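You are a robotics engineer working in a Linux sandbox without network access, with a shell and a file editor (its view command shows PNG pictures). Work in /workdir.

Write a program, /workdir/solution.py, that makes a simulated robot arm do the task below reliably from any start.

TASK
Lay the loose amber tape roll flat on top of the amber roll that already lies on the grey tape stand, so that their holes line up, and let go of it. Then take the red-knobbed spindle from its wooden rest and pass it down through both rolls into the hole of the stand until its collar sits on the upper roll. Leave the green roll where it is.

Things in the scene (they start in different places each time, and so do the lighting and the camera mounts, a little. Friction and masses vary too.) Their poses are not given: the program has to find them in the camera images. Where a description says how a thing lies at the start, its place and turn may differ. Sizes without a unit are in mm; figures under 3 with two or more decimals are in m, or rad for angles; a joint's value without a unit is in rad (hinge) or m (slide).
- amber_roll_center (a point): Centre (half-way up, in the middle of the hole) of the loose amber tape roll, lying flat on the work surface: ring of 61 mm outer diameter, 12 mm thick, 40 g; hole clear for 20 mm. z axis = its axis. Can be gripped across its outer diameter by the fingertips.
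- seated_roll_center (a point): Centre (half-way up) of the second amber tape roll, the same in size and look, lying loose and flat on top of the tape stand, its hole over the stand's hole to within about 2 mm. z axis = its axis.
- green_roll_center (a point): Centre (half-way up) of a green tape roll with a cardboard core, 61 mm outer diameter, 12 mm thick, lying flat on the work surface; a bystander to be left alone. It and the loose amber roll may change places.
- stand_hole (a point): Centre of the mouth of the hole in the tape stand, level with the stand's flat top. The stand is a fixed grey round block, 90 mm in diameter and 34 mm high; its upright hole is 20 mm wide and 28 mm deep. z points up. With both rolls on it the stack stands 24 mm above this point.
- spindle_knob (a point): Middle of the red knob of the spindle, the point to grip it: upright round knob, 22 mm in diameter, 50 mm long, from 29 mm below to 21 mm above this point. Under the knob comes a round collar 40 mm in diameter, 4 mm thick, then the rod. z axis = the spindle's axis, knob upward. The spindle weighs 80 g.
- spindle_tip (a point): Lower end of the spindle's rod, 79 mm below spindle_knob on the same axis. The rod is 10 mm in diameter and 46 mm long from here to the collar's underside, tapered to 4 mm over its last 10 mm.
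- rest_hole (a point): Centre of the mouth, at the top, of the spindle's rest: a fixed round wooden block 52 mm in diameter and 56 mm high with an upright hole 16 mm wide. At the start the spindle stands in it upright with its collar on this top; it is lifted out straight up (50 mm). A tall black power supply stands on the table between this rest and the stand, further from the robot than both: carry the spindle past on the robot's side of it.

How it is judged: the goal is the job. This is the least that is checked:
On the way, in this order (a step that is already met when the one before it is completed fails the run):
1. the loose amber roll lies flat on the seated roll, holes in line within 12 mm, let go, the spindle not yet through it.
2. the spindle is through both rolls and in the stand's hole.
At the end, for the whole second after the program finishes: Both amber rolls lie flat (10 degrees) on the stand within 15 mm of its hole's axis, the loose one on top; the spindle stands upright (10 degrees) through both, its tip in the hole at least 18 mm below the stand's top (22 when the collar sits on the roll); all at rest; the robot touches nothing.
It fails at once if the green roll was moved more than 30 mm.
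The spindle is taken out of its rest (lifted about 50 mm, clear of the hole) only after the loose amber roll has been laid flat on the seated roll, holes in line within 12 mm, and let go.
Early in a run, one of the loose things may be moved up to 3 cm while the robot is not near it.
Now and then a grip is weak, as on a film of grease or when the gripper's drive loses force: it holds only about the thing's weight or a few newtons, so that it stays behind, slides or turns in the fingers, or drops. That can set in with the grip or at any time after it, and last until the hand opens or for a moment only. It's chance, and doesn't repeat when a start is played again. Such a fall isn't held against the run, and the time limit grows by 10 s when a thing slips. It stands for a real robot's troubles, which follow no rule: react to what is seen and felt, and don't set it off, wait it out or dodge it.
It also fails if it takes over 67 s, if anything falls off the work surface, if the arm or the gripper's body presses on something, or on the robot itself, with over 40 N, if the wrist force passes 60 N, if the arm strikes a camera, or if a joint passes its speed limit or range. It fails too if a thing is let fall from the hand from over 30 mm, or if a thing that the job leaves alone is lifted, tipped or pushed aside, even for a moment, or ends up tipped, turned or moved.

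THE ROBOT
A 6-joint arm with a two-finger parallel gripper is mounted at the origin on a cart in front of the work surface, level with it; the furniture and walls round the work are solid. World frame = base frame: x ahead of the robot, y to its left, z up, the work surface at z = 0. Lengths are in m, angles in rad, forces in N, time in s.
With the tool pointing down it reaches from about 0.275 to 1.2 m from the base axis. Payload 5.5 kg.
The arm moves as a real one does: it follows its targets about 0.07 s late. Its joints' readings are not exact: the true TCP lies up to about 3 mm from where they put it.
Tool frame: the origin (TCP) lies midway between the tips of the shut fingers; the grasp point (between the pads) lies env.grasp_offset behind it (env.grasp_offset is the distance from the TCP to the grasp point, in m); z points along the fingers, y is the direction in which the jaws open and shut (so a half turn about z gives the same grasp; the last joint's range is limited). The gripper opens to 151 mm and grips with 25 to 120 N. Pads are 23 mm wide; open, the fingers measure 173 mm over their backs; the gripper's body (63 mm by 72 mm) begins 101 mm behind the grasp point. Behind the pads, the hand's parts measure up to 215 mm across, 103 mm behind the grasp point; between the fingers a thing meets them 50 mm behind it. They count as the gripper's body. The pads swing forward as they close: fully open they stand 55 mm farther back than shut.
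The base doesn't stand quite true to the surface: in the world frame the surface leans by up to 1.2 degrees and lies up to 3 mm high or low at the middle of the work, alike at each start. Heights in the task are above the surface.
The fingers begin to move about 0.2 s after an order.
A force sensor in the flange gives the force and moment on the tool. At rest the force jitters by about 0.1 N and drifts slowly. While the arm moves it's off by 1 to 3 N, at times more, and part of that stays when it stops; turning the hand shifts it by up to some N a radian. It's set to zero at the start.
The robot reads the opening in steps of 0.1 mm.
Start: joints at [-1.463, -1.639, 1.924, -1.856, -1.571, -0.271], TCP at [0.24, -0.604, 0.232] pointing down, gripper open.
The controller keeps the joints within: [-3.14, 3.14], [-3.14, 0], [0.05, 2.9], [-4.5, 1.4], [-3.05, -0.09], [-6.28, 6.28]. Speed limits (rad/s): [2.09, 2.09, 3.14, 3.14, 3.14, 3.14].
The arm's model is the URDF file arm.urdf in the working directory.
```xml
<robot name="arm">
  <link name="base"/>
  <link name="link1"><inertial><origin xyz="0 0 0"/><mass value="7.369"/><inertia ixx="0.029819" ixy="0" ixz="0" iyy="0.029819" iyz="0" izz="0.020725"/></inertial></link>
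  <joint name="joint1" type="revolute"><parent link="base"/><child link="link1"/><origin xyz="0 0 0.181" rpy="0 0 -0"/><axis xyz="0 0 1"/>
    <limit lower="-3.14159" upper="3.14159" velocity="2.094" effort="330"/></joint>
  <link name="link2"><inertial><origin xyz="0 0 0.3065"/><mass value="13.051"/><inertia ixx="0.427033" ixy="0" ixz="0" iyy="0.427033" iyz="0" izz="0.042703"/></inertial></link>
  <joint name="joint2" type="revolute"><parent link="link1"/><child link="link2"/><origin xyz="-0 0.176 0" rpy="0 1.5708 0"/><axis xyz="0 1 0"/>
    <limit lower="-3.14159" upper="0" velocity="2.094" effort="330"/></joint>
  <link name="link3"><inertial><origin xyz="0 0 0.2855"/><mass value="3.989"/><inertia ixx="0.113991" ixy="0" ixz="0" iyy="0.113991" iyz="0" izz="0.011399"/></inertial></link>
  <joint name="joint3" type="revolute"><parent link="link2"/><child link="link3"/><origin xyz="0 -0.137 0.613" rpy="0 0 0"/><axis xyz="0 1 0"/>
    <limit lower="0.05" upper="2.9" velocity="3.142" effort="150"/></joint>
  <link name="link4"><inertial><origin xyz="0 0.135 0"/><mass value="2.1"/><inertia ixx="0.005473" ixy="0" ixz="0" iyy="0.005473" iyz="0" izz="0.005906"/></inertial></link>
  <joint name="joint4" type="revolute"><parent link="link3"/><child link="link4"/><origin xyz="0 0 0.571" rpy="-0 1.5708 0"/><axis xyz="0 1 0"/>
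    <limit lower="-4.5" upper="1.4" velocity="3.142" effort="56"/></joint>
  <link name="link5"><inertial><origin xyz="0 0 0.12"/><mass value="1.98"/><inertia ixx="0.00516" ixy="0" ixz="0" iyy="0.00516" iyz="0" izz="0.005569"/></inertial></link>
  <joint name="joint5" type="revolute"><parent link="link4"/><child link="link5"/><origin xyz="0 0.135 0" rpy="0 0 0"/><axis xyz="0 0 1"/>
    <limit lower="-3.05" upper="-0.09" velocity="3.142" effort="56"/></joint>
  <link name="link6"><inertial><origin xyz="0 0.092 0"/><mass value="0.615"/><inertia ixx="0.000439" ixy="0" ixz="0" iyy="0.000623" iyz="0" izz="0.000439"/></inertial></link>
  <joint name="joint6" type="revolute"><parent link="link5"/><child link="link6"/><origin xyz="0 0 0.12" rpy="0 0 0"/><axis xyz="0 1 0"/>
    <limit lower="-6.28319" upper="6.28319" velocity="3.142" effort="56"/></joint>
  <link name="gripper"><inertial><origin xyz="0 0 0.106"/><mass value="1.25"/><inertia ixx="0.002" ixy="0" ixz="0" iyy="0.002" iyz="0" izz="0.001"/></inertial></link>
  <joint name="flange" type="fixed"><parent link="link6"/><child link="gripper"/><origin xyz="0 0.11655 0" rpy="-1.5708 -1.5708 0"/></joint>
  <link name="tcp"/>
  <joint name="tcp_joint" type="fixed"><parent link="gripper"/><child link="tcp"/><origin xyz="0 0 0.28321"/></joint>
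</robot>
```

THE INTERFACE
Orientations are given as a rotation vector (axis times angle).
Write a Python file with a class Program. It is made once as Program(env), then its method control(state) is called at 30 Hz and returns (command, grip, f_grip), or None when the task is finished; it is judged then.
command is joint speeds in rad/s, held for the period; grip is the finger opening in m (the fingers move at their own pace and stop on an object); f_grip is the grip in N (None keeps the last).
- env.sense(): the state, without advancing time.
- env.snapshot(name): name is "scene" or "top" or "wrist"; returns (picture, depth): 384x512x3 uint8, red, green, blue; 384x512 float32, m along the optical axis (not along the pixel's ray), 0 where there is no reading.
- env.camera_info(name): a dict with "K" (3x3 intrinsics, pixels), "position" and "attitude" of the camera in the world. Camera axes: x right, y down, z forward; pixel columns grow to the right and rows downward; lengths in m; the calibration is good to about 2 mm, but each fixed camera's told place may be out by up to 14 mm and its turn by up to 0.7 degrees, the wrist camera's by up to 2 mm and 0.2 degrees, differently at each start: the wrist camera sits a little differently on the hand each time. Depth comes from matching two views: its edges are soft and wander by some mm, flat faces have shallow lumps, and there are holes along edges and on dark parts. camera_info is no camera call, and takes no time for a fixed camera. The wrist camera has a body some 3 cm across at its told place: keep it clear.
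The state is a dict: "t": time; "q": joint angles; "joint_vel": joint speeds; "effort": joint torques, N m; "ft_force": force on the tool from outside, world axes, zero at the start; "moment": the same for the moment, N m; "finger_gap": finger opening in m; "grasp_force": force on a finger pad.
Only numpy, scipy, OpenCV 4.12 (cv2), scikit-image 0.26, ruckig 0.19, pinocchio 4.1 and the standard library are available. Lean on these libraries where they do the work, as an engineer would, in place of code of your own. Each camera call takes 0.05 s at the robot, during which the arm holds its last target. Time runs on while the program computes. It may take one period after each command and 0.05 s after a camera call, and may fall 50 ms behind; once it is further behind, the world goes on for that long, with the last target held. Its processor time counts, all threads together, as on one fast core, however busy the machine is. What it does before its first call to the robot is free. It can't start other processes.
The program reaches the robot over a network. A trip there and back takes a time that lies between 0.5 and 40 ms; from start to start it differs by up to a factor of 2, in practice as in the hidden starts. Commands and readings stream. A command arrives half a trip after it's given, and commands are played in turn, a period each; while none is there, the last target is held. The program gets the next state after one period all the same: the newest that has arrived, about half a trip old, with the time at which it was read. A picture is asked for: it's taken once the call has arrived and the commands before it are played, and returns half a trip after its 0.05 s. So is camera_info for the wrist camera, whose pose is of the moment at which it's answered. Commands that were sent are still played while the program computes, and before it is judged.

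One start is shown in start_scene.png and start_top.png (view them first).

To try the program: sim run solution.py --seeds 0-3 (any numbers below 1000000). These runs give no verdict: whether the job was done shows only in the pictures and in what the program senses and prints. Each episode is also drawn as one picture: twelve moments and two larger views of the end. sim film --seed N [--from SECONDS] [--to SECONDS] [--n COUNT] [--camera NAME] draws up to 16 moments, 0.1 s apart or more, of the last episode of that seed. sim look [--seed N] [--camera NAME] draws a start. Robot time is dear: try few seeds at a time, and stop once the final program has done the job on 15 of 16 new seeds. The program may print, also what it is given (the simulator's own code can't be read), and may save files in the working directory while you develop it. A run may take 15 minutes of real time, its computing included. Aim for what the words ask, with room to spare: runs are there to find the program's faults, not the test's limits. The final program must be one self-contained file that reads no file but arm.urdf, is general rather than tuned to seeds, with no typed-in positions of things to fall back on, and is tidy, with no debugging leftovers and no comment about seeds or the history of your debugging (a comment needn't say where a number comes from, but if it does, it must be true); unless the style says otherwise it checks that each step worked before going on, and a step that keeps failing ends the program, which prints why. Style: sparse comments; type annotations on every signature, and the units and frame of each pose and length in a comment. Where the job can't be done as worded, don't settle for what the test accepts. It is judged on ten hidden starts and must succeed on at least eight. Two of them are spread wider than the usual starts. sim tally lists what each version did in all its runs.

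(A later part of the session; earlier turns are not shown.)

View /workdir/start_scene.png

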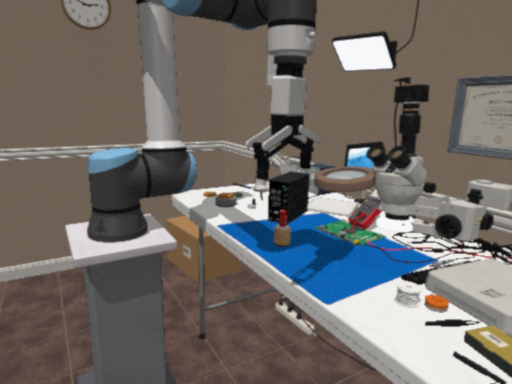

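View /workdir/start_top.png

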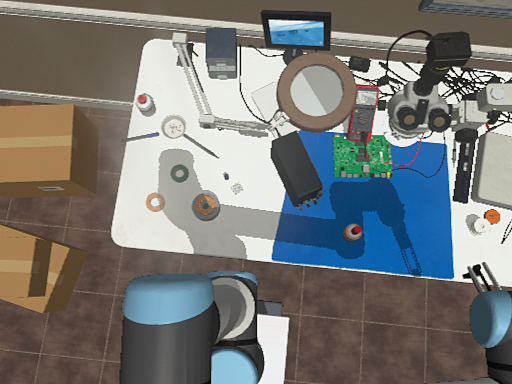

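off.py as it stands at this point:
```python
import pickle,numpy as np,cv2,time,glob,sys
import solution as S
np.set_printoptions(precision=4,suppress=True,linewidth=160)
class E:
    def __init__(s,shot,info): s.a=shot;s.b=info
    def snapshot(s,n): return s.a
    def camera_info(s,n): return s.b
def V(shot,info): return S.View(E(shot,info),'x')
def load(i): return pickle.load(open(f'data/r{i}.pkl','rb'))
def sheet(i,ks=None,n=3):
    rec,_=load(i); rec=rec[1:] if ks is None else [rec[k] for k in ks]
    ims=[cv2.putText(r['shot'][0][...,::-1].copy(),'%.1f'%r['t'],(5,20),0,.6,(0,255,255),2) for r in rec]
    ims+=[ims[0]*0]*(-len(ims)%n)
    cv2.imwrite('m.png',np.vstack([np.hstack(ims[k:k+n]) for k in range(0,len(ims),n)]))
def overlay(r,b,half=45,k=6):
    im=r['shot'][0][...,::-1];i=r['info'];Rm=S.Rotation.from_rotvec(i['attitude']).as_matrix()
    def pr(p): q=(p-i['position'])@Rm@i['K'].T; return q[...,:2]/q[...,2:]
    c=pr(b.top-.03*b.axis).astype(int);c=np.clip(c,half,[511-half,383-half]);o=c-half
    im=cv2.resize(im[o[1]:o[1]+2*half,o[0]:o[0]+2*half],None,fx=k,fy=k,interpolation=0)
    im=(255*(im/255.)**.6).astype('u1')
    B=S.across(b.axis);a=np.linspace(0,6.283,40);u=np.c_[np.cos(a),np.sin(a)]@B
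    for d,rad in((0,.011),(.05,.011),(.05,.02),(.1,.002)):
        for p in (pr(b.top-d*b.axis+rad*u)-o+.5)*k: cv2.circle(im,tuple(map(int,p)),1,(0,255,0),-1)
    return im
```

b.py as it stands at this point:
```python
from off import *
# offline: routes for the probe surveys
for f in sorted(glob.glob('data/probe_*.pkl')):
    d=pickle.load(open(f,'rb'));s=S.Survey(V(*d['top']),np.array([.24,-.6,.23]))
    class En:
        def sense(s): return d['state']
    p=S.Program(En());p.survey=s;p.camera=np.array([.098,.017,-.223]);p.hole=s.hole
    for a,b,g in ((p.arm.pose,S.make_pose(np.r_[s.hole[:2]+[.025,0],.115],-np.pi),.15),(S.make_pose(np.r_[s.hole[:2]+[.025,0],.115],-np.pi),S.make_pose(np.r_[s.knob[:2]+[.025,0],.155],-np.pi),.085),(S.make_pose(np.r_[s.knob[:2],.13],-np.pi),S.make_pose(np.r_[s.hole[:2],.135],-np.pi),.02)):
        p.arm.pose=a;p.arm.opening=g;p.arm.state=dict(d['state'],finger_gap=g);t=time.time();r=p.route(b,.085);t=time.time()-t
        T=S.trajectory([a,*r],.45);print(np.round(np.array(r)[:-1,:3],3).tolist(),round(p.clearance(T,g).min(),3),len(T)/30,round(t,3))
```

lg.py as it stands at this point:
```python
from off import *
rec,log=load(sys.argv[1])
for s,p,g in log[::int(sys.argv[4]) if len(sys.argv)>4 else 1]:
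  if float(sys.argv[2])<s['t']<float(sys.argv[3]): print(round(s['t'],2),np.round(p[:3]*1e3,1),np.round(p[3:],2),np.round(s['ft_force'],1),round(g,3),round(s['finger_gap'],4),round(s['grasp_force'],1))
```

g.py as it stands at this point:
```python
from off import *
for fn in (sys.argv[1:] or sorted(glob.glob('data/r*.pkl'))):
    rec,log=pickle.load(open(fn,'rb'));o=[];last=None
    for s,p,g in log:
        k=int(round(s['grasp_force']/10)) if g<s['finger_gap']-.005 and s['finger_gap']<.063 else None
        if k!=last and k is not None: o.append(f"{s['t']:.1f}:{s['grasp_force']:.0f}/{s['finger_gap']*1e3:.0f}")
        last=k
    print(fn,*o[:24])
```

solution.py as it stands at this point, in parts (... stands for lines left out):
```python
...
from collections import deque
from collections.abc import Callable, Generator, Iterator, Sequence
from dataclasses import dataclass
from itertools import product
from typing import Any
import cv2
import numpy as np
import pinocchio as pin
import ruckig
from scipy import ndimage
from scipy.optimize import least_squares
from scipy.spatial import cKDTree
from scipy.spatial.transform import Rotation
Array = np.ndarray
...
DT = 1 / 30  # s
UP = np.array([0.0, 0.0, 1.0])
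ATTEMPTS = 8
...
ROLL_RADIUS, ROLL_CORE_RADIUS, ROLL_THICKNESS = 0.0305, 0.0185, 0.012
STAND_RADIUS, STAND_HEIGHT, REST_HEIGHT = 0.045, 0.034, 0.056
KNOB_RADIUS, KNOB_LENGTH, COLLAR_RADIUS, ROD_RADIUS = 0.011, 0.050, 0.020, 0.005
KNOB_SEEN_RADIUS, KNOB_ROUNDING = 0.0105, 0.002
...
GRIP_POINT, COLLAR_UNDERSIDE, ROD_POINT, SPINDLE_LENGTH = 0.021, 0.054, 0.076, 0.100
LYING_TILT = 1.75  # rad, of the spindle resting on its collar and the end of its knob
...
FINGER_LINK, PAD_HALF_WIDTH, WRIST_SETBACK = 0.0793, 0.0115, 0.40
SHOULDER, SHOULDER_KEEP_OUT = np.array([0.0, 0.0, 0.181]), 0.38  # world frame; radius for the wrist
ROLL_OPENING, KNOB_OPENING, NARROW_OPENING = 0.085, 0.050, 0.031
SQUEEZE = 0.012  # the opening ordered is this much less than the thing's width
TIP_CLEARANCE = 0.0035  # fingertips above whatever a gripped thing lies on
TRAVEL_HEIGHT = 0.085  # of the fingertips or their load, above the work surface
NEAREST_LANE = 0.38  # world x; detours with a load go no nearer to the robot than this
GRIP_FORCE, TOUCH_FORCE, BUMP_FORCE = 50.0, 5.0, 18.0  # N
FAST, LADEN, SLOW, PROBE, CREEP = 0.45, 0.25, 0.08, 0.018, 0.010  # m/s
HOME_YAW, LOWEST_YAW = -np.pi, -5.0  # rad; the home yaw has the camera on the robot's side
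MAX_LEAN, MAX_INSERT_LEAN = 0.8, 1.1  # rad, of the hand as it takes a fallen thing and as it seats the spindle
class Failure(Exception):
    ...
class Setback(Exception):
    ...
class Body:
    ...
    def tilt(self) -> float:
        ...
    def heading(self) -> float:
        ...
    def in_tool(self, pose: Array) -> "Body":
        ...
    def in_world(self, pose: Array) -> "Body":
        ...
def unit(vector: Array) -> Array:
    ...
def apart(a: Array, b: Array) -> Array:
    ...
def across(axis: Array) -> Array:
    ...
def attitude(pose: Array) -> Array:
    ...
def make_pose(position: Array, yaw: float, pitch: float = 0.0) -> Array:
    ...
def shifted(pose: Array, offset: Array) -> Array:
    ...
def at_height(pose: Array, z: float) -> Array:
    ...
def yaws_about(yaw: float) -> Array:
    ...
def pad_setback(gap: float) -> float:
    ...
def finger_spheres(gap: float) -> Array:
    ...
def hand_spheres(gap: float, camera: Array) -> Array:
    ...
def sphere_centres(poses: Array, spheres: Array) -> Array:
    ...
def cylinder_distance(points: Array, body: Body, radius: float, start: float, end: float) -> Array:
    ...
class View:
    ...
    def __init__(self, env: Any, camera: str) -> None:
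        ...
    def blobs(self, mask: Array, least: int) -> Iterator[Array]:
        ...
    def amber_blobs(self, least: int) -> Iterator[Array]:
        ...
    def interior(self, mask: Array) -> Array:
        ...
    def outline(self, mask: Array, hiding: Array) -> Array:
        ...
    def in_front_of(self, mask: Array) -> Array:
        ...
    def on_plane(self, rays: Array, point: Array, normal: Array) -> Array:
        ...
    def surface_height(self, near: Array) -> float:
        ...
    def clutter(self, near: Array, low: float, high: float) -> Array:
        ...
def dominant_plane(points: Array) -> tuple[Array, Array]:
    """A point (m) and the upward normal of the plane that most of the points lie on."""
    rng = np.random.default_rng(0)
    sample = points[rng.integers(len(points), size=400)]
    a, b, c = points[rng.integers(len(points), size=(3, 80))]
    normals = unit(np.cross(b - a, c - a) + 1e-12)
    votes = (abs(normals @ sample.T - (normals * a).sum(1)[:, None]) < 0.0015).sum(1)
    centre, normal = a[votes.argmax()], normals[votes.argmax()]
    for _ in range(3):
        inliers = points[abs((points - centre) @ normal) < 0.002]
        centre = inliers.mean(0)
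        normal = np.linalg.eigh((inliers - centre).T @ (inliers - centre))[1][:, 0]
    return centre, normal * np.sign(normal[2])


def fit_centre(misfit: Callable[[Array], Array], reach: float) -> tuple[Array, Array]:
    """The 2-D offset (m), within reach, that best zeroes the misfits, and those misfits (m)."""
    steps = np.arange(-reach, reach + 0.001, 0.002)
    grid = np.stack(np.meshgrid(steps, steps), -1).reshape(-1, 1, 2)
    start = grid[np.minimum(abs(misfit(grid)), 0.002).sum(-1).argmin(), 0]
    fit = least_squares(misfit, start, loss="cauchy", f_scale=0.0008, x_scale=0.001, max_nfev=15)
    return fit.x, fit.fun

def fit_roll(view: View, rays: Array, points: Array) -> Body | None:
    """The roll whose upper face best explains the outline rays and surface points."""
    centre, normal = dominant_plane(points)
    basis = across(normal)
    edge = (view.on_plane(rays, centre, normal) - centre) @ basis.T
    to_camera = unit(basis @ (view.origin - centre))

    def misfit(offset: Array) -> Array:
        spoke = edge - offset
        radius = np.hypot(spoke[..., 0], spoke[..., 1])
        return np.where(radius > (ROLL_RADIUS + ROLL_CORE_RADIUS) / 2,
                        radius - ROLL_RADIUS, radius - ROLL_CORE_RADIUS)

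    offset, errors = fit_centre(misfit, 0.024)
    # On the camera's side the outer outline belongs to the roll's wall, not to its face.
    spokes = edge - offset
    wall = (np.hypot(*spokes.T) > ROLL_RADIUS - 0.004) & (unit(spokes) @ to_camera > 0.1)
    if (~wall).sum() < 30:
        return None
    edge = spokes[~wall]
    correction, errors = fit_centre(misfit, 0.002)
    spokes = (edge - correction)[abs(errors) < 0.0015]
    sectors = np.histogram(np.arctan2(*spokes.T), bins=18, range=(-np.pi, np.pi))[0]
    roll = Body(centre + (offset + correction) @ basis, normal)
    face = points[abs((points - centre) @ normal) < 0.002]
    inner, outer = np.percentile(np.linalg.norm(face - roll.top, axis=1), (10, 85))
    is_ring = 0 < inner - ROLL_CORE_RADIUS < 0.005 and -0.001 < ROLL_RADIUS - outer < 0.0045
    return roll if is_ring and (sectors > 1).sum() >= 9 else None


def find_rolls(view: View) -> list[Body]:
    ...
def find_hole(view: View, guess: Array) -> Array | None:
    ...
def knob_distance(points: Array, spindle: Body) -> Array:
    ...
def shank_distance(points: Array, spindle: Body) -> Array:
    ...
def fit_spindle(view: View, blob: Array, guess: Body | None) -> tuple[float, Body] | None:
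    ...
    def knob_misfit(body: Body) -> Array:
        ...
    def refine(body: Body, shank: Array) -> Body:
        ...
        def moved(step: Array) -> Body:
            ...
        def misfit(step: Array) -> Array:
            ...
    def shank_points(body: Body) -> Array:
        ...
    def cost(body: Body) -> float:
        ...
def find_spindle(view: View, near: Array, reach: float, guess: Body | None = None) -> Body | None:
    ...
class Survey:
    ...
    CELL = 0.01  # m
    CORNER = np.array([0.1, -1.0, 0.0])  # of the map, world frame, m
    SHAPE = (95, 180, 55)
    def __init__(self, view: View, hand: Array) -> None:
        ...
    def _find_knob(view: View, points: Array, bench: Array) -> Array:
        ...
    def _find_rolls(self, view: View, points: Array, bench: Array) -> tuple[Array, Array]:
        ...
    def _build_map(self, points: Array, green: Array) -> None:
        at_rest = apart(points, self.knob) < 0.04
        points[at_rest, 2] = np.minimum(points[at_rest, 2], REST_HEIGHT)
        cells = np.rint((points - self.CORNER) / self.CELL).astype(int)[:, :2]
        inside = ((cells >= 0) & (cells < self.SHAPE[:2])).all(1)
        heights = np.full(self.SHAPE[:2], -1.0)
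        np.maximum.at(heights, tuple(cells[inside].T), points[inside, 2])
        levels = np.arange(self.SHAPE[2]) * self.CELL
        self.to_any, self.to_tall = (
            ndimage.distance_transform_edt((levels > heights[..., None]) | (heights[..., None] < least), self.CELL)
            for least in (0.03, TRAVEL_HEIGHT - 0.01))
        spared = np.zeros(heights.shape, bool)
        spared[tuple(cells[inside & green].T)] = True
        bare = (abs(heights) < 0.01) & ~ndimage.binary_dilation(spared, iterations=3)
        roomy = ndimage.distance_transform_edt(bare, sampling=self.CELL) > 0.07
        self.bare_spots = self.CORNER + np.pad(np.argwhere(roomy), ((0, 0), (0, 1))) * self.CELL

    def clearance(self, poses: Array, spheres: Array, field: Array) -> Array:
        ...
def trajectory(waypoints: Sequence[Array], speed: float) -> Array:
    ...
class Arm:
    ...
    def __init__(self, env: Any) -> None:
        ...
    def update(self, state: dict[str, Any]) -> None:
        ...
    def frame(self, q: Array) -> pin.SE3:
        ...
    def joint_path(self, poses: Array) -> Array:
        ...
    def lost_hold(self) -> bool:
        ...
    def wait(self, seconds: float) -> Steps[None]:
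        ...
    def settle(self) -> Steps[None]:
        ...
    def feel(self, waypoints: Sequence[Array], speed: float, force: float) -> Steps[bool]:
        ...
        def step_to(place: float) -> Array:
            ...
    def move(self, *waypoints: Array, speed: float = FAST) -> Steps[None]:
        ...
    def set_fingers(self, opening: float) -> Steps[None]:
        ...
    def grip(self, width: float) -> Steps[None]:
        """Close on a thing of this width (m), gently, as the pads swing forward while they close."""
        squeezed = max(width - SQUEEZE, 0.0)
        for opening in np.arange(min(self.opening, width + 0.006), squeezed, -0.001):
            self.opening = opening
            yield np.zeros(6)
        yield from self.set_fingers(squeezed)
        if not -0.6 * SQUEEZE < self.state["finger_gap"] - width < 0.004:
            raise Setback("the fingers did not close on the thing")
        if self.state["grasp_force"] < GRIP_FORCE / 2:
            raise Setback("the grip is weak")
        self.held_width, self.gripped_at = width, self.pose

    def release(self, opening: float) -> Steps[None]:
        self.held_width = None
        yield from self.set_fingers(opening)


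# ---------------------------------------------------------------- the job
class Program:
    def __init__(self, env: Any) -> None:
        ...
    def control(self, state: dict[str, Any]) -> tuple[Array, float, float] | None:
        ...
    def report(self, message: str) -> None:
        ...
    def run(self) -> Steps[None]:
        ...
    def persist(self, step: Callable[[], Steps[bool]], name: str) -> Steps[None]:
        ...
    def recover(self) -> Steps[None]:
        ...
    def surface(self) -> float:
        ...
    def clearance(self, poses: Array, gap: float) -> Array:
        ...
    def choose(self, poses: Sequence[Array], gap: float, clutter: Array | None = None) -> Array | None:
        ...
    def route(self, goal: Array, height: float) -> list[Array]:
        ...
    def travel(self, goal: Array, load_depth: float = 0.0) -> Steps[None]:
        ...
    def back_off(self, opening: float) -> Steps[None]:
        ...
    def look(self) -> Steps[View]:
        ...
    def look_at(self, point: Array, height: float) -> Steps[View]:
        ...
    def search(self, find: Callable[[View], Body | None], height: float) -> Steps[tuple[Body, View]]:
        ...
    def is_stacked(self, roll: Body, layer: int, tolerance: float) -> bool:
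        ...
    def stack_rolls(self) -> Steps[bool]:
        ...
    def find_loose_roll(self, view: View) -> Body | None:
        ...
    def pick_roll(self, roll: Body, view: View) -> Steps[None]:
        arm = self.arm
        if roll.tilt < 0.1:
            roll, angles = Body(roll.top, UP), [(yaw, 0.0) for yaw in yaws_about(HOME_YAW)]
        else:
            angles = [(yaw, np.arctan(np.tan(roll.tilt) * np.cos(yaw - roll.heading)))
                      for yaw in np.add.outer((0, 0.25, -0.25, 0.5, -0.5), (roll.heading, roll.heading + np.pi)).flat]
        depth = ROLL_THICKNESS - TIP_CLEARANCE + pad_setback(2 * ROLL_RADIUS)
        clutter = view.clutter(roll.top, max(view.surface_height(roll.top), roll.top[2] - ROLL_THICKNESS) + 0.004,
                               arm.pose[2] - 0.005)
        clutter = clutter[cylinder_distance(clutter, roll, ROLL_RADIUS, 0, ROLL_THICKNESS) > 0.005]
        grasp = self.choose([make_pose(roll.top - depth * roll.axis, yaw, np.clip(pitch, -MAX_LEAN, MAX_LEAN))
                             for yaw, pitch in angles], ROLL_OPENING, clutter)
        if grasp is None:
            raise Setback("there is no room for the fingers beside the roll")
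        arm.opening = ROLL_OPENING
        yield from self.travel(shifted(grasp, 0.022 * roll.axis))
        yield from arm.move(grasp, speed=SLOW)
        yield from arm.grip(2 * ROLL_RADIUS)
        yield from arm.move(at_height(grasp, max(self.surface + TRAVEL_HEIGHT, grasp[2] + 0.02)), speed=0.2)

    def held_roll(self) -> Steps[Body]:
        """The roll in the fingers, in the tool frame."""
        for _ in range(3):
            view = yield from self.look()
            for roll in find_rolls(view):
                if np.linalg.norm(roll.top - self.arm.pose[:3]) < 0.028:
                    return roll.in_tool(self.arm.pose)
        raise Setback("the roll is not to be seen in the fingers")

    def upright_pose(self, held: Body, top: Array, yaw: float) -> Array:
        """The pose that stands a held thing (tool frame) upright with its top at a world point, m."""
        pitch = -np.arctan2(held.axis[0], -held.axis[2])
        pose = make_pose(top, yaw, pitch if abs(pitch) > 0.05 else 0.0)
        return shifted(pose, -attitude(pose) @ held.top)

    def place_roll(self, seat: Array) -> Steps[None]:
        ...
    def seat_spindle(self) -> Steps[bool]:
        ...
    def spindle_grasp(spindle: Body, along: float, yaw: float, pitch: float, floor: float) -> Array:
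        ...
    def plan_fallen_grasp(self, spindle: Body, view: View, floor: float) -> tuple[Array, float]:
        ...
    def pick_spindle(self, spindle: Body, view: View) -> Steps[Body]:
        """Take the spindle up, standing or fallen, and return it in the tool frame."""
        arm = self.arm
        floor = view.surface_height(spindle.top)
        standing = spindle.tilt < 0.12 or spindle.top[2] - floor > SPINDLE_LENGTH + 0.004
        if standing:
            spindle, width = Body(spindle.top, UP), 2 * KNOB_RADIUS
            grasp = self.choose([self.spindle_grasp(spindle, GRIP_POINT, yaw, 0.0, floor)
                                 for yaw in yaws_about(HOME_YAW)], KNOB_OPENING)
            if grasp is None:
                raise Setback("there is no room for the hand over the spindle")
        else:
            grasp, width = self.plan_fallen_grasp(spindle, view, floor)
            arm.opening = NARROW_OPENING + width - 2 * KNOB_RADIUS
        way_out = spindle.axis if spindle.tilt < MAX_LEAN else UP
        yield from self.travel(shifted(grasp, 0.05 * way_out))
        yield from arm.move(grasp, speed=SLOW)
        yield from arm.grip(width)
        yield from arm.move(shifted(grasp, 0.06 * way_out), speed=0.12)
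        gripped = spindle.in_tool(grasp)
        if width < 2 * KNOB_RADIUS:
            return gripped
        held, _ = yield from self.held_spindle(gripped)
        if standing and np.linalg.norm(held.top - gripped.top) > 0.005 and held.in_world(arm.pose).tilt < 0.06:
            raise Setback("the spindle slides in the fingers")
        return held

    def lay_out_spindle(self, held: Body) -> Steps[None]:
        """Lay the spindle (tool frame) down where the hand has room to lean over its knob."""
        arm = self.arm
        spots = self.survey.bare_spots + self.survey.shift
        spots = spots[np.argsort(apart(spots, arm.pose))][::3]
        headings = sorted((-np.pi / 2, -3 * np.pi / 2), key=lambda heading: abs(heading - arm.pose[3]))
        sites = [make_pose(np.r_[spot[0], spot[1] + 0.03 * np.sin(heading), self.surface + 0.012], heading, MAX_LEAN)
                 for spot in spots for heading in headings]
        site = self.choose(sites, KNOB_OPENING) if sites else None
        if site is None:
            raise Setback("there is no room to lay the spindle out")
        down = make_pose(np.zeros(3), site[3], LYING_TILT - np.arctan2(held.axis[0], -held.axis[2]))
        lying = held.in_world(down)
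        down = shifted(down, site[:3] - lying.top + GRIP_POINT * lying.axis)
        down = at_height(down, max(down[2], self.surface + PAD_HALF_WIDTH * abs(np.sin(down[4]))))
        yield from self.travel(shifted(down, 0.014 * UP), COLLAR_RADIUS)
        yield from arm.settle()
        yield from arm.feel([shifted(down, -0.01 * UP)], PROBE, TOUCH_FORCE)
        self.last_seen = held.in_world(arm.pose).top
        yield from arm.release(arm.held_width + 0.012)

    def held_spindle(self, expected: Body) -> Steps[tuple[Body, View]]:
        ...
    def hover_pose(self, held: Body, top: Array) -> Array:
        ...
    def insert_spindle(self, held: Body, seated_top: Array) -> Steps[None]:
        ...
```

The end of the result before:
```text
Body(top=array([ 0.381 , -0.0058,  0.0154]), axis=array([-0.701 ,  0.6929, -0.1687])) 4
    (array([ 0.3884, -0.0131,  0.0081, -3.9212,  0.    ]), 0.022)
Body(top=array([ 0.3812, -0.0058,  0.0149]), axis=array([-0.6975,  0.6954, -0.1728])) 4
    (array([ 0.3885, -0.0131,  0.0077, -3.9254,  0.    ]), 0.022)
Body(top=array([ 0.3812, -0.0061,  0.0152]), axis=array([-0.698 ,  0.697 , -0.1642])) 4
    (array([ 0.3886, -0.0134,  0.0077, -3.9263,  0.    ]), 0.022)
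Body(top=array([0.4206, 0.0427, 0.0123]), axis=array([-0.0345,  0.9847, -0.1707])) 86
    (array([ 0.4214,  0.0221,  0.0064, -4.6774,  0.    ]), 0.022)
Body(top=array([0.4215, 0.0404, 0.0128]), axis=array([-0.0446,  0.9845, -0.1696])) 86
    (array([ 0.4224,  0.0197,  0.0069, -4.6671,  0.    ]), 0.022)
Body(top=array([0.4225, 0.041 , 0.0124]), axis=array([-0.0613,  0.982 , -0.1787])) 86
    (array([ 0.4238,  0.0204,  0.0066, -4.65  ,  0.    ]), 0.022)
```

```bash
cd /workdir; python - <<'E'
s=open('solution.py').read()
def rep(a,b,n=1):
    global s
    assert s.count(a)==n,(a,s.count(a)); s=s.replace(a,b)
rep("bare = (abs(heights) < 0.01) &","smooth = ndimage.median_filter(heights, 3)\n        bare = (smooth > -0.01) & (smooth < 0.015) &")
open('solution.py','w').write(s)
E
cat > b.py <<'E'
from off import *
ims=[]
for fn in sorted(glob.glob('data/r*.pkl'))[-9:]:
    rec,log=pickle.load(open(fn,'rb'));r=rec[0];s=S.Survey(V(r['shot'],r['info']),np.array([.24,-.6,.23]))
    im=r['shot'][0][...,::-1].copy();i=r['info'];q=(s.bare_spots-i['position'])@S.Rotation.from_rotvec(i['attitude']).as_matrix()@i['K'].T
    for p in q[:,:2]/q[:,2:]: cv2.circle(im,tuple(map(int,p)),1,(255,0,255),-1)
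    ims.append(im[60:300])
cv2.imwrite('m.png',np.vstack([np.hstack(ims[k:k+3]) for k in (0,3,6)]))
E
python b.py
(cat solution.py devtail.py inj.py; echo "COND=lambda p,a: a.held_width<.03 and a.pose[1]>-.2") > dev.py; sim run dev.py --seeds 13-15 > out.txt; grep -v "find_[h]" out.txt
```

View /workdir/m.png

```text
seed 13: ran (52.87 s, 1.02 s of it while the program computed)
  peaks (forces smoothed over 0.04 s; joint_speed as a share of its limit): {'wrist_N': 16.28, 'joint_speed': 0.79}
  printed:
       2.9 find_rolls [16ms] tcp [505.9   9.5 115. ] [-3.14  0.  ] -> [466.7   3.9  50.3] tilt 0.8 hd 65; [472.9 273.2  14. ] tilt 0.5 hd 5
       4.4 find_rolls [12ms] tcp [497.9 273.2  98.9] [-3.14  0.  ] -> [473.3 273.5  14.3] tilt 0.7 hd 61
       9.7 find_rolls [24ms] tcp [465.7   3.6  88.9] [-3.14  0.  ] -> [466.3   4.8 102.4] tilt 0.7 hd 109; [466.8   2.6  49.9] tilt 0.6 hd 38; [519.7 228.  -15. ] tilt 86.4 hd 56
       12.6 find_rolls [12ms] tcp [489.7   3.3 118.9] [-3.14  0.  ] -> [465.8   3.8  62.5] tilt 0.7 hd 42
     12.6 s: stacking the rolls: done
       15.0 find_spindle [32ms] tcp [ 468.6 -377.5  158.7] [-3.14  0.  ] -> [ 450.1 -379.7  117.6] tilt 0.3 hd 129
       15.2 find_spindle [40ms] tcp [ 468.6 -377.5  158.7] [-3.14  0.  ] -> [ 450.  -379.7  117.4] tilt 0.4 hd 162
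       18.8 find_spindle [36ms] tcp [ 450.  -379.7  133.4] [-3.14  0.  ] -> [ 450.  -378.9  176.8] tilt 0.4 hd 175
    INJECT 20.1333 [ 0.41962827 -0.19671668  0.15825137 -3.14159265  0.        ]
     20.9 s: seating the spindle: the thing slipped out of the fingers
       22.0 find_spindle [36ms] tcp [460.7 -71.2 158.7] [-3.14  0.  ] -> [382.8  -4.3  15.8] tilt 99.2 hd 133
       23.0 find_spindle [32ms] tcp [407.8  -4.3 153.7] [-3.14  0.  ] -> [382.6  -4.2  14.9] tilt 99.8 hd 133
       24.2 find_rolls [12ms] tcp [489.7   3.3 118.7] [-3.14  0.  ] -> [466.1   4.   62.7] tilt 0.7 hd 39
     24.2 s: checking the rolls: done
       25.5 find_spindle [32ms] tcp [407.6  -4.2 158.2] [-3.14  0.  ] -> [382.4  -4.   14.8] tilt 99.7 hd 132
       29.9 find_spindle [32ms] tcp [389.4 -11.6  67.7] [-3.97  0.  ] -> [385.3  -4.6  74.2] tilt 99.5 hd 131
       36.8 find_spindle [36ms] tcp [ 408.4 -126.9  158.2] [-3.14  0.  ] -> [ 384.6 -125.7   18.2] tilt 97.3 hd -91
       41.7 find_spindle [32ms] tcp [ 385.2 -102.8   78.8] [-1.6  0.8] -> [ 383.4 -126.3   78.7] tilt 96.5 hd -92
       44.6 find_spindle [32ms] tcp [465.9   0.7 177.8] [-1.57 -0.89] -> [464.7   2.8 201. ] tilt 1.1 hd -157
       51.4 find_spindle [40ms] tcp [489.7   3.3 158.2] [-3.14  0.  ] -> [466.    5.5 116.7] tilt 0.5 hd 115
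     51.4 s: seating the spindle: done
    saved 25619869
seed 14: ran (54.38 s, 0.99 s of it while the program computed)
  peaks (forces smoothed over 0.04 s; joint_speed as a share of its limit): {'wrist_N': 16.08, 'joint_speed': 0.79}
  printed:
       3.1 find_rolls [18ms] tcp [438.3 106.8 115. ] [-3.14  0.  ] -> [417.   93.6  48.5] tilt 0.8 hd 54; [577.  328.5  10.4] tilt 0.6 hd 77
       4.6 find_rolls [8ms] tcp [602.  328.5  96.9] [-3.14  0.  ] -> [577.1 328.3  12.4] tilt 0.7 hd 59
       9.3 find_rolls [16ms] tcp [416.9  93.8  86.9] [-3.14  0.  ] -> [416.7  93.6 100.8] tilt 0.7 hd 72; [417.5  92.5  48.2] tilt 1.1 hd 58
       12.2 find_rolls [8ms] tcp [441.8  94.1 116.9] [-3.14  0.  ] -> [416.9  94.7  60.7] tilt 0.9 hd 51
     12.2 s: stacking the rolls: done
       14.9 find_spindle [32ms] tcp [ 467.7 -413.6  156.7] [-3.14  0.  ] -> [ 441.9 -420.   116.8] tilt 0.7 hd 114
       15.2 find_spindle [40ms] tcp [ 467.7 -413.6  156.7] [-3.14  0.  ] -> [ 441.8 -420.1  116.5] tilt 1.0 hd 141
       18.8 find_spindle [32ms] tcp [ 441.8 -420.1  132.5] [-3.14  0.  ] -> [ 442.1 -420.   176.3] tilt 0.3 hd 94
    INJECT 20.2167 [ 0.43056774 -0.19201772  0.15590822 -3.14159265  0.        ]
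     21.0 s: seating the spindle: the thing slipped out of the fingers
       22.1 find_spindle [32ms] tcp [448.  -39.  156.7] [-3.14  0.  ] -> [420.8  43.   12.2] tilt 99.9 hd 92
       23.2 find_spindle [36ms] tcp [445.8  43.  151.7] [-3.14  0.  ] -> [420.9  37.6  13. ] tilt 100.4 hd 92
       23.4 find_spindle [36ms] tcp [445.8  43.  151.7] [-3.14  0.  ] -> [420.8  37.8  13. ] tilt 100.3 hd 92
       24.5 find_rolls [8ms] tcp [441.8  94.1 116.7] [-3.14  0.  ] -> [417.1  94.6  60.9] tilt 0.8 hd 70
     24.5 s: checking the rolls: done
       25.6 find_spindle [36ms] tcp [445.8  37.8 156.8] [-3.14  0.  ] -> [420.8  37.9  13. ] tilt 100.3 hd 92
       30.5 find_spindle [24ms] tcp [421.5  17.2  67.2] [-4.68  0.  ] -> [420.8  34.7  72.6] tilt 100.5 hd 92
       38.0 find_spindle [32ms] tcp [428.5 -73.4 156.8] [-3.14  0.  ] -> [404.6 -74.5  14.3] tilt 98.9 hd -90
       43.0 find_spindle [32ms] tcp [404.6 -51.9  75.7] [-1.57  0.8 ] -> [404.3 -72.1  75.6] tilt 99.2 hd -91
       46.0 find_spindle [32ms] tcp [417.1  91.  179.9] [-1.57 -0.93] -> [416.7  94.1 199.4] tilt 0.7 hd 164
       52.9 find_spindle [36ms] tcp [441.8  94.1 156.8] [-3.14  0.  ] -> [418.2  95.3 114.8] tilt 0.5 hd 57
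     52.9 s: seating the spindle: done
    saved 25619748
seed 15: ran (52.09 s, 0.81 s of it while the program computed)
  peaks (forces smoothed over 0.04 s; joint_speed as a share of its limit): {'wrist_N': 13.35, 'joint_speed': 0.79}
  printed:
       3.2 find_rolls [20ms] tcp [465.7 190.7 115. ] [-3.14  0.  ] -> [440.5 182.6  48.9] tilt 0.8 hd 64; [557.9 184.7  14.5] tilt 0.5 hd 84
       4.5 find_rolls [24ms] tcp [582.9 184.7  97.4] [-3.14  0.  ] -> [441.5 181.6  48.9] tilt 0.5 hd 89; [558.  184.9  14.4] tilt 0.7 hd 61; [488.  413.9 -14.5] tilt 87.0 hd -110
      7.0 s: stacking the rolls: the grip is weak
       9.1 find_rolls [16ms] tcp [465.7 182.3 117.4] [-3.14  0.  ] -> [440.3 182.6  48.7] tilt 0.8 hd 58; [576.9 198.6  14. ] tilt 0.9 hd 95
       10.2 find_rolls [24ms] tcp [576.9 198.6  97.2] [-3.14  0.  ] -> [441.2 182.8  49. ] tilt 0.8 hd 57; [577.5 199.3  14.2] tilt 1.0 hd 91
     12.5 s: stacking the rolls: the grip is weak
       14.7 find_rolls [16ms] tcp [465.7 182.3 117.2] [-3.14  0.  ] -> [440.2 182.6  48.7] tilt 0.8 hd 60; [577.1 197.1  13.9] tilt 0.7 hd 82
       15.8 find_rolls [24ms] tcp [577.1 197.1  97.2] [-3.14  0.  ] -> [441.4 182.8  49. ] tilt 0.6 hd 72; [577.5 197.7  14.2] tilt 0.8 hd 88
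       19.9 find_rolls [24ms] tcp [440.4 182.4  87.2] [-3.14  0.  ] -> [439.6 180.5 101. ] tilt 0.8 hd 72; [440.6 181.6  48.8] tilt 0.7 hd 71; [497.2 414.  -15.1] tilt 83.6 hd 49
       22.8 find_rolls [12ms] tcp [465.7 182.3 117.2] [-3.14  0.  ] -> [441.1 182.7  61.2] tilt 0.8 hd 63
     22.8 s: stacking the rolls: done
       24.9 find_spindle [36ms] tcp [ 404.5 -340.6  157.2] [-3.14  0.  ] -> [ 378.1 -338.9  117.4] tilt 1.4 hd 177
       28.5 find_spindle [32ms] tcp [ 378.1 -338.9  133.4] [-3.14  0.  ] -> [ 378.2 -340.9  177. ] tilt 0.7 hd 122
    INJECT 29.55 [ 0.39549924 -0.19327282  0.15654887 -3.14159265  0.        ]
     30.3 s: seating the spindle: the thing slipped out of the fingers
       31.4 find_spindle [36ms] tcp [438.8 -40.1 157.2] [-3.14  0.  ] -> [418.9  26.4  13.6] tilt 100.1 hd 84
       32.5 find_spindle [36ms] tcp [443.9  26.4 152.2] [-3.14  0.  ] -> [418.6  21.8  14.2] tilt 100.4 hd 84
       32.7 find_spindle [36ms] tcp [443.9  26.4 152.2] [-3.14  0.  ] -> [418.4  22.   14.5] tilt 100.0 hd 84
       34.1 find_rolls [12ms] tcp [465.7 182.3 117.2] [-3.14  0.  ] -> [441.2 182.7  61.3] tilt 0.7 hd 70
     34.1 s: checking the rolls: done
       35.4 find_spindle [36ms] tcp [443.4  22.  157.3] [-3.14  0.  ] -> [418.7  22.3  14. ] tilt 100.5 hd 84
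       40.5 find_spindle [32ms] tcp [416.2  -1.   75.2] [-4.82  0.8 ] -> [416.7  21.2  75.8] tilt 99.8 hd 83
       43.8 find_spindle [28ms] tcp [438.9 177.9 178.7] [-1.57 -0.94] -> [440.8 181.9 200.5] tilt 1.1 hd -154
       50.6 find_spindle [32ms] tcp [465.7 182.3 157.3] [-3.14  0.  ] -> [439.1 180.7 115.4] tilt 1.3 hd 154
     50.6 s: seating the spindle: done
    saved 25619952
seed 13 drawn, picture: /workdir/pics/film_23_13.png
seed 14 drawn, picture: /workdir/pics/film_23_14.png
seed 15 drawn, picture: /workdir/pics/film_23_15.png
3 run
```

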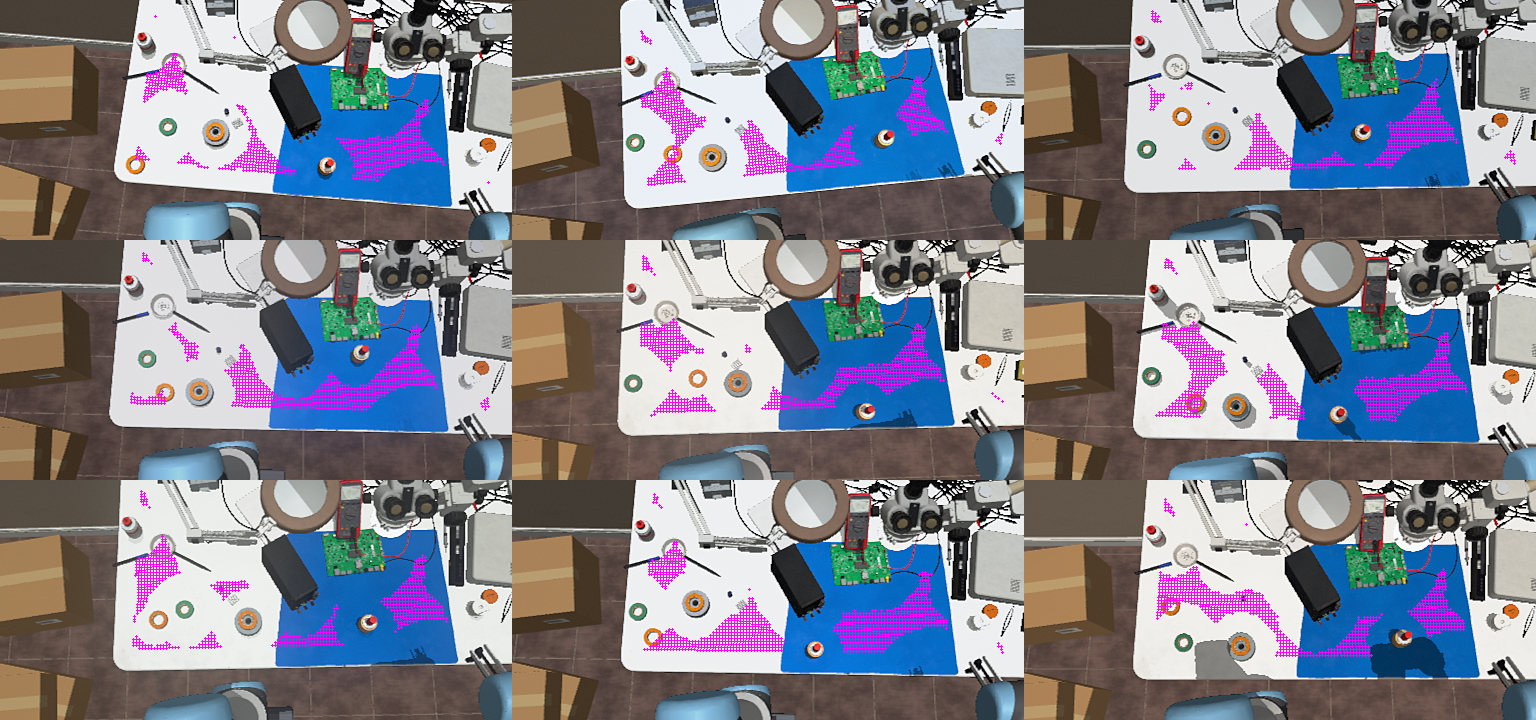

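```bash
cd /workdir; python lg.py 25619952 4.4 7.6 3; python lg.py 25619952 11.7 12.8 3; sim film --seed 15 --from 4.0 --to 8 --n 12 --camera wrist
```

```text
4.42 [582.9 184.7  97.4] [-3.14  0.  ] [ 0.  -3.5  0.2] 0.085 0.085 0.0
4.65 [581.6 184.7  97.4] [-3.14  0.  ] [-0.1 -3.4  0.7] 0.085 0.085 0.0
4.75 [574.  184.8  97.4] [-3.14  0.  ] [ 2.  -2.8  0.2] 0.085 0.085 0.0
4.85 [563.8 184.9  97. ] [-3.14  0.  ] [ 2.4 -3.2 -0.5] 0.085 0.085 0.0
4.95 [558.4 184.9  91.9] [-3.14  0.  ] [ 0.3 -3.6  1. ] 0.085 0.085 0.0
5.05 [558.  184.9  76.9] [-3.14  0.  ] [-0.1 -3.8  2.8] 0.085 0.085 0.0
5.15 [558.  184.9  56. ] [-3.14  0.  ] [-0.  -3.2  2.1] 0.085 0.085 0.0
5.25 [558.  184.9  36.3] [-3.14  0.  ] [ 0.8 -3.7  0.4] 0.085 0.085 0.0
5.35 [558.  184.9  24.6] [-3.14  0.  ] [ 1.6 -4.1 -0.7] 0.085 0.085 0.0
5.45 [558.  184.9  21.8] [-3.14  0.  ] [ 0.2 -3.1 -0.8] 0.085 0.085 0.0
5.55 [558.  184.9  21.4] [-3.14  0.  ] [ 0.2 -2.8  0.3] 0.085 0.085 0.0
5.65 [558.  184.9  17. ] [-3.14  0.  ] [ 0.2 -2.9  1.5] 0.085 0.085 0.0
5.75 [558.  184.9   9.5] [-3.14  0.  ] [-0.3 -3.3  1.6] 0.085 0.085 0.0
5.85 [558.  184.9   2.4] [-3.14  0.  ] [-0.5 -4.  -0.1] 0.085 0.085 0.0
5.95 [558.  184.9  -0.2] [-3.14  0.  ] [ 0.2 -3.5 -0.6] 0.085 0.085 0.0
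6.05 [558.  184.9  -0.2] [-3.14  0.  ] [ 0.  -2.7  0.3] 0.066 0.085 0.0
6.15 [558.  184.9  -0.2] [-3.14  0.  ] [ 0.4 -2.9  1. ] 0.063 0.085 0.0
6.25 [558.  184.9  -0.2] [-3.14  0.  ] [ 0.4 -2.9  0.8] 0.06 0.0824 0.0
6.35 [558.  184.9  -0.2] [-3.14  0.  ] [ 0.2 -2.7  0.7] 0.057 0.0667 0.0
6.45 [558.  184.9  -0.2] [-3.14  0.  ] [ 0.  -2.4  0.9] 0.054 0.0612 0.0
6.55 [558.  184.9  -0.2] [-3.14  0.  ] [-1.4 -3.1  9.4] 0.051 0.0588 27.2
6.65 [558.  184.9  -0.2] [-3.14  0.  ] [-2.2 -3.  12.6] 0.049 0.0577 50.9
6.75 [558.  184.9  -0.2] [-3.14  0.  ] [ 0.8 -2.9  5.3] 0.049 0.0576 53.7
6.85 [558.  184.9  -0.2] [-3.14  0.  ] [-0.1 -2.6 -0. ] 0.049 0.0598 9.4
6.95 [558.  184.9  -0.2] [-3.14  0.  ] [ 0.2 -3.   0.8] 0.049 0.06 6.4
7.05 [558.  184.9  -0.2] [-3.14  0.  ] [ 0.2 -3.1  0.8] 0.072 0.06 6.4
7.15 [558.  184.9  -0.2] [-3.14  0.  ] [ 0.2 -2.9  0.8] 0.072 0.06 6.4
7.25 [558.  184.9  -0.2] [-3.14  0.  ] [ 0.3 -3.1  1.2] 0.072 0.0626 0.0
7.35 [558.  184.9   0.1] [-3.14  0.  ] [ 0.5 -3.   0.8] 0.072 0.072 0.0
7.45 [558.  184.9   5.4] [-3.14  0.  ] [ 0.3 -2.9  0.2] 0.072 0.072 0.0
7.55 [558.  184.9  20.9] [-3.14  0.  ] [-0.  -2.8 -0.5] 0.072 0.072 0.0
11.8 [577.5 199.3  -0.4] [-3.14  0.  ] [ 0.6 -3.   0.6] 0.06 0.0824 0.0
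11.9 [577.5 199.3  -0.4] [-3.14  0.  ] [ 0.2 -3.3  0.9] 0.057 0.0667 0.0
12.0 [577.5 199.3  -0.4] [-3.14  0.  ] [ 0.3 -3.   0.9] 0.054 0.0612 0.0
12.1 [577.5 199.3  -0.4] [-3.14  0.  ] [-1.1 -3.3  9.1] 0.051 0.0588 27.1
12.2 [577.5 199.3  -0.4] [-3.14  0.  ] [-1.9 -3.6 12. ] 0.049 0.0577 51.1
12.3 [577.5 199.3  -0.4] [-3.14  0.  ] [ 0.9 -3.5  5.5] 0.049 0.0576 53.6
12.4 [577.5 199.3  -0.4] [-3.14  0.  ] [-0.2 -3.   0.4] 0.049 0.0599 7.4
12.5 [577.5 199.3  -0.4] [-3.14  0.  ] [ 0.4 -2.9  0.7] 0.049 0.0603 4.0
12.6 [577.5 199.3  -0.4] [-3.14  0.  ] [ 0.2 -3.2  0.7] 0.072 0.0603 3.9
12.7 [577.5 199.3  -0.4] [-3.14  0.  ] [ 0.4 -3.   0.8] 0.072 0.0603 3.9
picture: /workdir/pics/part_2_15.png
```

```bash
cd /workdir; python - <<'E'
s=open('solution.py').read()
def rep(a,b,n=1):
    global s
    assert s.count(a)==n,(a,s.count(a)); s=s.replace(a,b)
a=s.index("        for opening in np.arange(min(self.opening");b=s.index("    def release(")
s=s[:a]+'''        for _ in range(3):
            for opening in np.arange(min(self.opening, width + 0.006), squeezed, -0.001):
                self.opening = opening
                yield np.zeros(6)
            yield from self.set_fingers(squeezed)
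            if not -0.6 * SQUEEZE < self.state["finger_gap"] - width < 0.004:
                raise Setback("the fingers did not close on the thing")
            if self.state["grasp_force"] > GRIP_FORCE / 2:
                self.held_width, self.gripped_at = width, self.pose
                return
            print(f"{self.state['t']:5.1f} s: the grip is weak, taking it again")
            yield from self.set_fingers(width + 0.012)
        raise Setback("the grip stays weak")

'''+s[b:]
rep("    return roll if is_ring and (sectors > 1).sum() >= 9 else None","    return roll if is_ring and roll.tilt < 1.1 and (sectors > 1).sum() >= 9 else None")
rep('''        yield from arm.move(grasp, speed=SLOW)
        yield from arm.grip(2 * ROLL_RADIUS)''','''        shifts = [np.linalg.norm(seen.top - roll.top) for seen in find_rolls((yield from self.look()))]
        if 0.006 < min(shifts, default=0) < 0.045:
            raise Setback("the roll has moved")
        yield from arm.move(grasp, speed=SLOW)
        yield from arm.grip(2 * ROLL_RADIUS)''')
rep("np.argsort(apart(spots, arm.pose))]","np.argsort(apart(spots, arm.pose) + 2 * spots[:, 0])]")
rep('''        spots = self.survey.bare_spots + self.survey.shift
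''','''        # Small things escape the map, so the uncluttered front of the bench is preferred.
        spots = self.survey.bare_spots + self.survey.shift
''')
open('solution.py','w').write(s)
E
(cat solution.py devtail.py inj.py; echo "COND=lambda p,a: a.held_width>.03 and apart(a.pose,p.hole)<.085") > dev.py; sim run dev.py --seeds 16-18 > out.txt; grep -v "find_[s]" out.txt
```

```text
seed 16: ran (38.88 s, 0.72 s of it while the program computed)
  peaks (forces smoothed over 0.04 s; joint_speed as a share of its limit): {'wrist_N': 13.76, 'joint_speed': 0.73}
  printed:
       3.1 find_hole [8ms] tcp [511.  120.6 115. ] [-3.14  0.  ] -> [495.2 134.3  37.1]
       3.1 find_rolls [19ms] tcp [511.  120.6 115. ] [-3.14  0.  ] -> [494.8 132.2  49.6] tilt 0.6 hd 54; [566.5 258.3  14.2] tilt 0.6 hd 40
       4.5 find_rolls [20ms] tcp [591.5 258.3  98.1] [-3.14  0.  ] -> [495.2 132.4  50.1] tilt 0.7 hd 72; [566.8 259.5  14.6] tilt 0.6 hd 64
       5.6 find_rolls [24ms] tcp [566.8 259.5  22. ] [-3.14  0.  ] -> [495.2 132.6  50. ] tilt 0.7 hd 66; [566.8 259.5  14.5] tilt 0.5 hd 48
    INJECT 8.3083 [ 0.53565125  0.20467573  0.08812526 -3.14159265  0.        ]
       8.9 find_rolls [20ms] tcp [495.  133.2  88.1] [-3.14  0.  ] -> [493.7 129.3  49.5] tilt 0.6 hd 50
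       9.0 find_rolls [20ms] tcp [495.  133.2  88.1] [-3.14  0.  ] -> [493.9 130.1  49.5] tilt 0.5 hd 61; [524.3 205.6  28.7] tilt 30.4 hd 65
       9.1 find_rolls [24ms] tcp [495.  133.2  88.1] [-3.14  0.  ] -> [493.9 130.   49.5] tilt 0.5 hd 67; [528.  215.3  14.5] tilt 0.6 hd 46
      9.1 s: stacking the rolls: the roll is not to be seen in the fingers
       10.3 find_hole [4ms] tcp [520.2 134.3 118.1] [-3.14  0.  ] -> [495.2 134.3  37. ]
       10.3 find_rolls [20ms] tcp [520.2 134.3 118.1] [-3.14  0.  ] -> [493.8 130.3  49.6] tilt 0.6 hd 55; [528.3 216.4  14.6] tilt 0.7 hd 25
       11.5 find_rolls [16ms] tcp [553.3 216.4  98. ] [-3.14  0.  ] -> [494.2 130.2  50. ] tilt 0.7 hd 60; [528.5 216.4  15. ] tilt 0.7 hd 59
       13.6 find_rolls [18ms] tcp [528.5 216.4  22.4] [-1.75  0.  ] -> [493.1 131.1  49.8] tilt 0.8 hd 51; [526.9 217.2  14.9] tilt 0.7 hd 46
       17.4 find_rolls [16ms] tcp [494.5 132.3  88. ] [-3.14  0.  ] -> [495.  132.  101.5] tilt 0.6 hd -47; [494.2 129.6  49.5] tilt 0.6 hd 73
       20.4 find_hole [4ms] tcp [520.2 134.3 118. ] [-3.14  0.  ] -> [495.2 134.3  37. ]
       20.4 find_rolls [12ms] tcp [520.2 134.3 118. ] [-3.14  0.  ] -> [494.6 132.9  62. ] tilt 0.5 hd 52
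     20.4 s: stacking the rolls: done
     26.1 s: the grip is weak, taking it again
     37.4 s: seating the spindle: done
    saved 25709075
seed 17: stopped at 67.00 s: out of time (67.0 s, 0.92 s of it while the program computed)
  peaks (forces smoothed over 0.04 s; joint_speed as a share of its limit): {'wrist_N': 22.31, 'joint_speed': 0.79}
  printed:
       3.1 find_hole [8ms] tcp [471.6 -12.8 115. ] [-3.67  0.  ] -> [484.1 -19.   37.9]
       3.1 find_rolls [24ms] tcp [471.6 -12.8 115. ] [-3.67  0.  ] -> [483.8 -19.9  50.5] tilt 0.7 hd 58; [592.  222.6  13.5] tilt 0.5 hd 40
       4.6 find_rolls [16ms] tcp [592.  222.6  98.9] [-3.14  0.  ] -> [593.  206.6  14.5] tilt 0.5 hd 64
       4.8 find_rolls [20ms] tcp [592.  222.6  98.9] [-3.14  0.  ] -> [592.9 206.5  14.5] tilt 0.6 hd 57
       5.8 find_rolls [20ms] tcp [592.9 206.5  21.9] [-3.14  0.  ] -> [593.1 206.5  14.6] tilt 0.7 hd 60
      7.4 s: the grip is weak, taking it again
      8.7 s: the grip is weak, taking it again
    INJECT 11.75 [ 0.54775103  0.03537765  0.08891906 -3.53812021  0.        ]
       12.3 find_rolls [20ms] tcp [483.9 -19.5  88.9] [-3.67  0.  ] -> [504.8  11.3  56.8] tilt 31.8 hd 58; [481.8 -21.   50.4] tilt 0.8 hd 49
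       12.4 find_rolls [24ms] tcp [483.9 -19.5  88.9] [-3.67  0.  ] -> [482.3 -20.4  50.5] tilt 0.7 hd 54; [518.6  32.3  37.8] tilt 60.6 hd 58
       12.5 find_rolls [24ms] tcp [483.9 -19.5  88.9] [-3.67  0.  ] -> [482.4 -20.5  50.5] tilt 0.7 hd 40; [517.7  31.2  36.1] tilt 53.6 hd 47
     12.5 s: stacking the rolls: the roll is not to be seen in the fingers
       14.2 find_hole [8ms] tcp [484.1 -19.  118.9] [-3.14  0.  ] -> [484.1 -19.   38. ]
       14.2 find_rolls [12ms] tcp [484.1 -19.  118.9] [-3.14  0.  ] -> [482.2 -20.7  50.5] tilt 0.8 hd 41; [514.6  32.1  34.9] tilt 51.0 hd 58
       15.2 find_rolls [16ms] tcp [539.6  32.1  99. ] [-3.14  0.  ] -> [482.4 -20.7  50.8] tilt 0.6 hd 48; [514.6  32.2  35.6] tilt 52.1 hd 58
       19.8 find_rolls [32ms] tcp [517.6  37.2  40.1] [1.27 0.8 ] -> [484.8 -19.3  51.4] tilt 1.3 hd 66; [516.9  33.1  35.7] tilt 52.9 hd 58
     21.1 s: stacking the rolls: the fingers did not close on the thing
       27.2 find_hole [8ms] tcp [484.1 -19.  119. ] [-3.14 -0.  ] -> [483.1 -21.2  38. ]
       27.2 find_rolls [16ms] tcp [484.1 -19.  119. ] [-3.14 -0.  ] -> [482.1 -20.8  50.5] tilt 0.7 hd 50
       28.2 find_rolls [16ms] tcp [539.6  32.2  99. ] [-3.14 -0.  ] -> [482.3 -20.8  50.9] tilt 0.6 hd 57; [519.   30.8  35.6] tilt 53.9 hd 45
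       28.4 find_rolls [16ms] tcp [539.6  32.2  99. ] [-3.14 -0.  ] -> [482.2 -20.7  50.8] tilt 0.8 hd 50; [518.7  30.6  35.8] tilt 53.9 hd 45
       33.0 find_rolls [36ms] tcp [523.   34.8  40.2] [1.28 0.8 ] -> [484.2 -19.9  51.4] tilt 1.0 hd 83; [521.2  31.7  35.9] tilt 54.8 hd 45
     34.4 s: stacking the rolls: the fingers did not close on the thing
       40.5 find_hole [8ms] tcp [483.1 -21.2 119. ] [-3.14  0.  ] -> [483.1 -19.1  38. ]
       40.5 find_rolls [16ms] tcp [483.1 -21.2 119. ] [-3.14  0.  ] -> [482.2 -20.7  50.5] tilt 0.7 hd 42
       41.9 find_rolls [16ms] tcp [543.7  30.6  99. ] [-3.14  0.  ] -> [482.4 -20.7  50.9] tilt 0.5 hd 66
       42.9 find_rolls [24ms] tcp [543.7  30.6 224. ] [-3.14  0.  ] -> [481.8 -20.5  50.7] tilt 0.8 hd 24; [517.5  30.6  35.9] tilt 53.9 hd 48
       45.1 find_rolls [12ms] tcp [521.5  35.   40.2] [-2.05 -0.8 ] -> 
       49.1 find_rolls [16ms] tcp [482.6 -19.9  89. ] [-3.14  0.  ] -> [486.5 -22.  104.8] tilt 16.0 hd -65; [482.2 -21.7  50.5] tilt 0.5 hd 43
     50.1 s: stacking the rolls: the hand met something on its way
       57.6 find_hole [8ms] tcp [483.1 -19.1 119. ] [-3.14  0.  ] -> [483.2 -21.6  38. ]
       57.6 find_rolls [16ms] tcp [483.1 -19.1 119. ] [-3.14  0.  ] -> [482.3 -20.8  50.5] tilt 0.8 hd 47
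       59.0 find_rolls [12ms] tcp [534.6  21.8  99. ] [-3.14  0.  ] -> [482.4 -20.7  50.9] tilt 0.4 hd 41; [515.8  34.5  35.6] tilt 53.3 hd 44
       59.2 find_rolls [12ms] tcp [534.6  21.8  99. ] [-3.14  0.  ] -> [482.3 -20.6  50.8] tilt 0.4 hd 56; [515.3  34.7  35.8] tilt 53.3 hd 44
       63.9 find_rolls [16ms] tcp [519.6  38.9  40.2] [1.02 0.8 ] -> [485.6 -19.7  51.7] tilt 0.8 hd 45; [518.4  35.   36. ] tilt 54.2 hd 44
    saved 25709142
seed 18: ran (35.39 s, 0.71 s of it while the program computed)
  peaks (forces smoothed over 0.04 s; joint_speed as a share of its limit): {'wrist_N': 13.9, 'joint_speed': 0.73}
  printed:
       3.1 find_hole [4ms] tcp [522.5 137.2 115. ] [-3.14  0.  ] -> [492.4 130.3  36.6]
       3.1 find_rolls [24ms] tcp [522.5 137.2 115. ] [-3.14  0.  ] -> [491.7 128.5  49.2] tilt 0.7 hd 60; [543.6 265.8  13.3] tilt 0.7 hd 35
       4.4 find_rolls [24ms] tcp [568.6 265.8  97.6] [-3.14  0.  ] -> [491.7 128.2  49.7] tilt 0.7 hd 58; [543.6 265.7  14. ] tilt 0.5 hd 85
       5.5 find_rolls [20ms] tcp [543.6 265.7  21.4] [-3.14  0.  ] -> [491.8 129.   49.8] tilt 0.7 hd 78; [543.7 265.6  14.1] tilt 0.6 hd 60
    INJECT 8.2333 [ 0.52089907  0.20560753  0.08757246 -3.14159265  0.        ]
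      8.8 s: stacking the rolls: the thing slipped out of the fingers
       9.9 find_hole [8ms] tcp [517.4 130.3 117.6] [-3.14  0.  ] -> [492.4 130.3  36.4]
       9.9 find_rolls [24ms] tcp [517.4 130.3 117.6] [-3.14  0.  ] -> [491.4 128.4  49. ] tilt 0.7 hd 58; [488.7 234.6  13.8] tilt 0.5 hd 37
       11.2 find_rolls [24ms] tcp [513.7 234.6  97.4] [-3.14  0.  ] -> [491.5 127.9  49.5] tilt 0.7 hd 61; [488.8 234.4  14.4] tilt 0.7 hd 74
       13.1 find_rolls [16ms] tcp [488.8 234.4  21.8] [-4.19  0.  ] -> [488.8 232.4  14.5] tilt 0.7 hd 62
       16.7 find_rolls [24ms] tcp [491.9 129.3  87.4] [-3.14  0.  ] -> [493.2 129.2 101.1] tilt 0.9 hd 113; [491.8 127.6  49. ] tilt 0.5 hd 67
       19.6 find_hole [8ms] tcp [517.4 130.3 117.4] [-3.14  0.  ] -> [492.4 130.3  36.4]
       19.6 find_rolls [16ms] tcp [517.4 130.3 117.4] [-3.14  0.  ] -> [492.4 130.2  61.3] tilt 0.6 hd 48
     19.6 s: stacking the rolls: done
     33.9 s: seating the spindle: done
    saved 25709182
seed 16 drawn, picture: /workdir/pics/film_26_16.png
seed 17 drawn, picture: /workdir/pics/film_26_17.png
seed 18 drawn, picture: /workdir/pics/film_26_18.png
3 run
```

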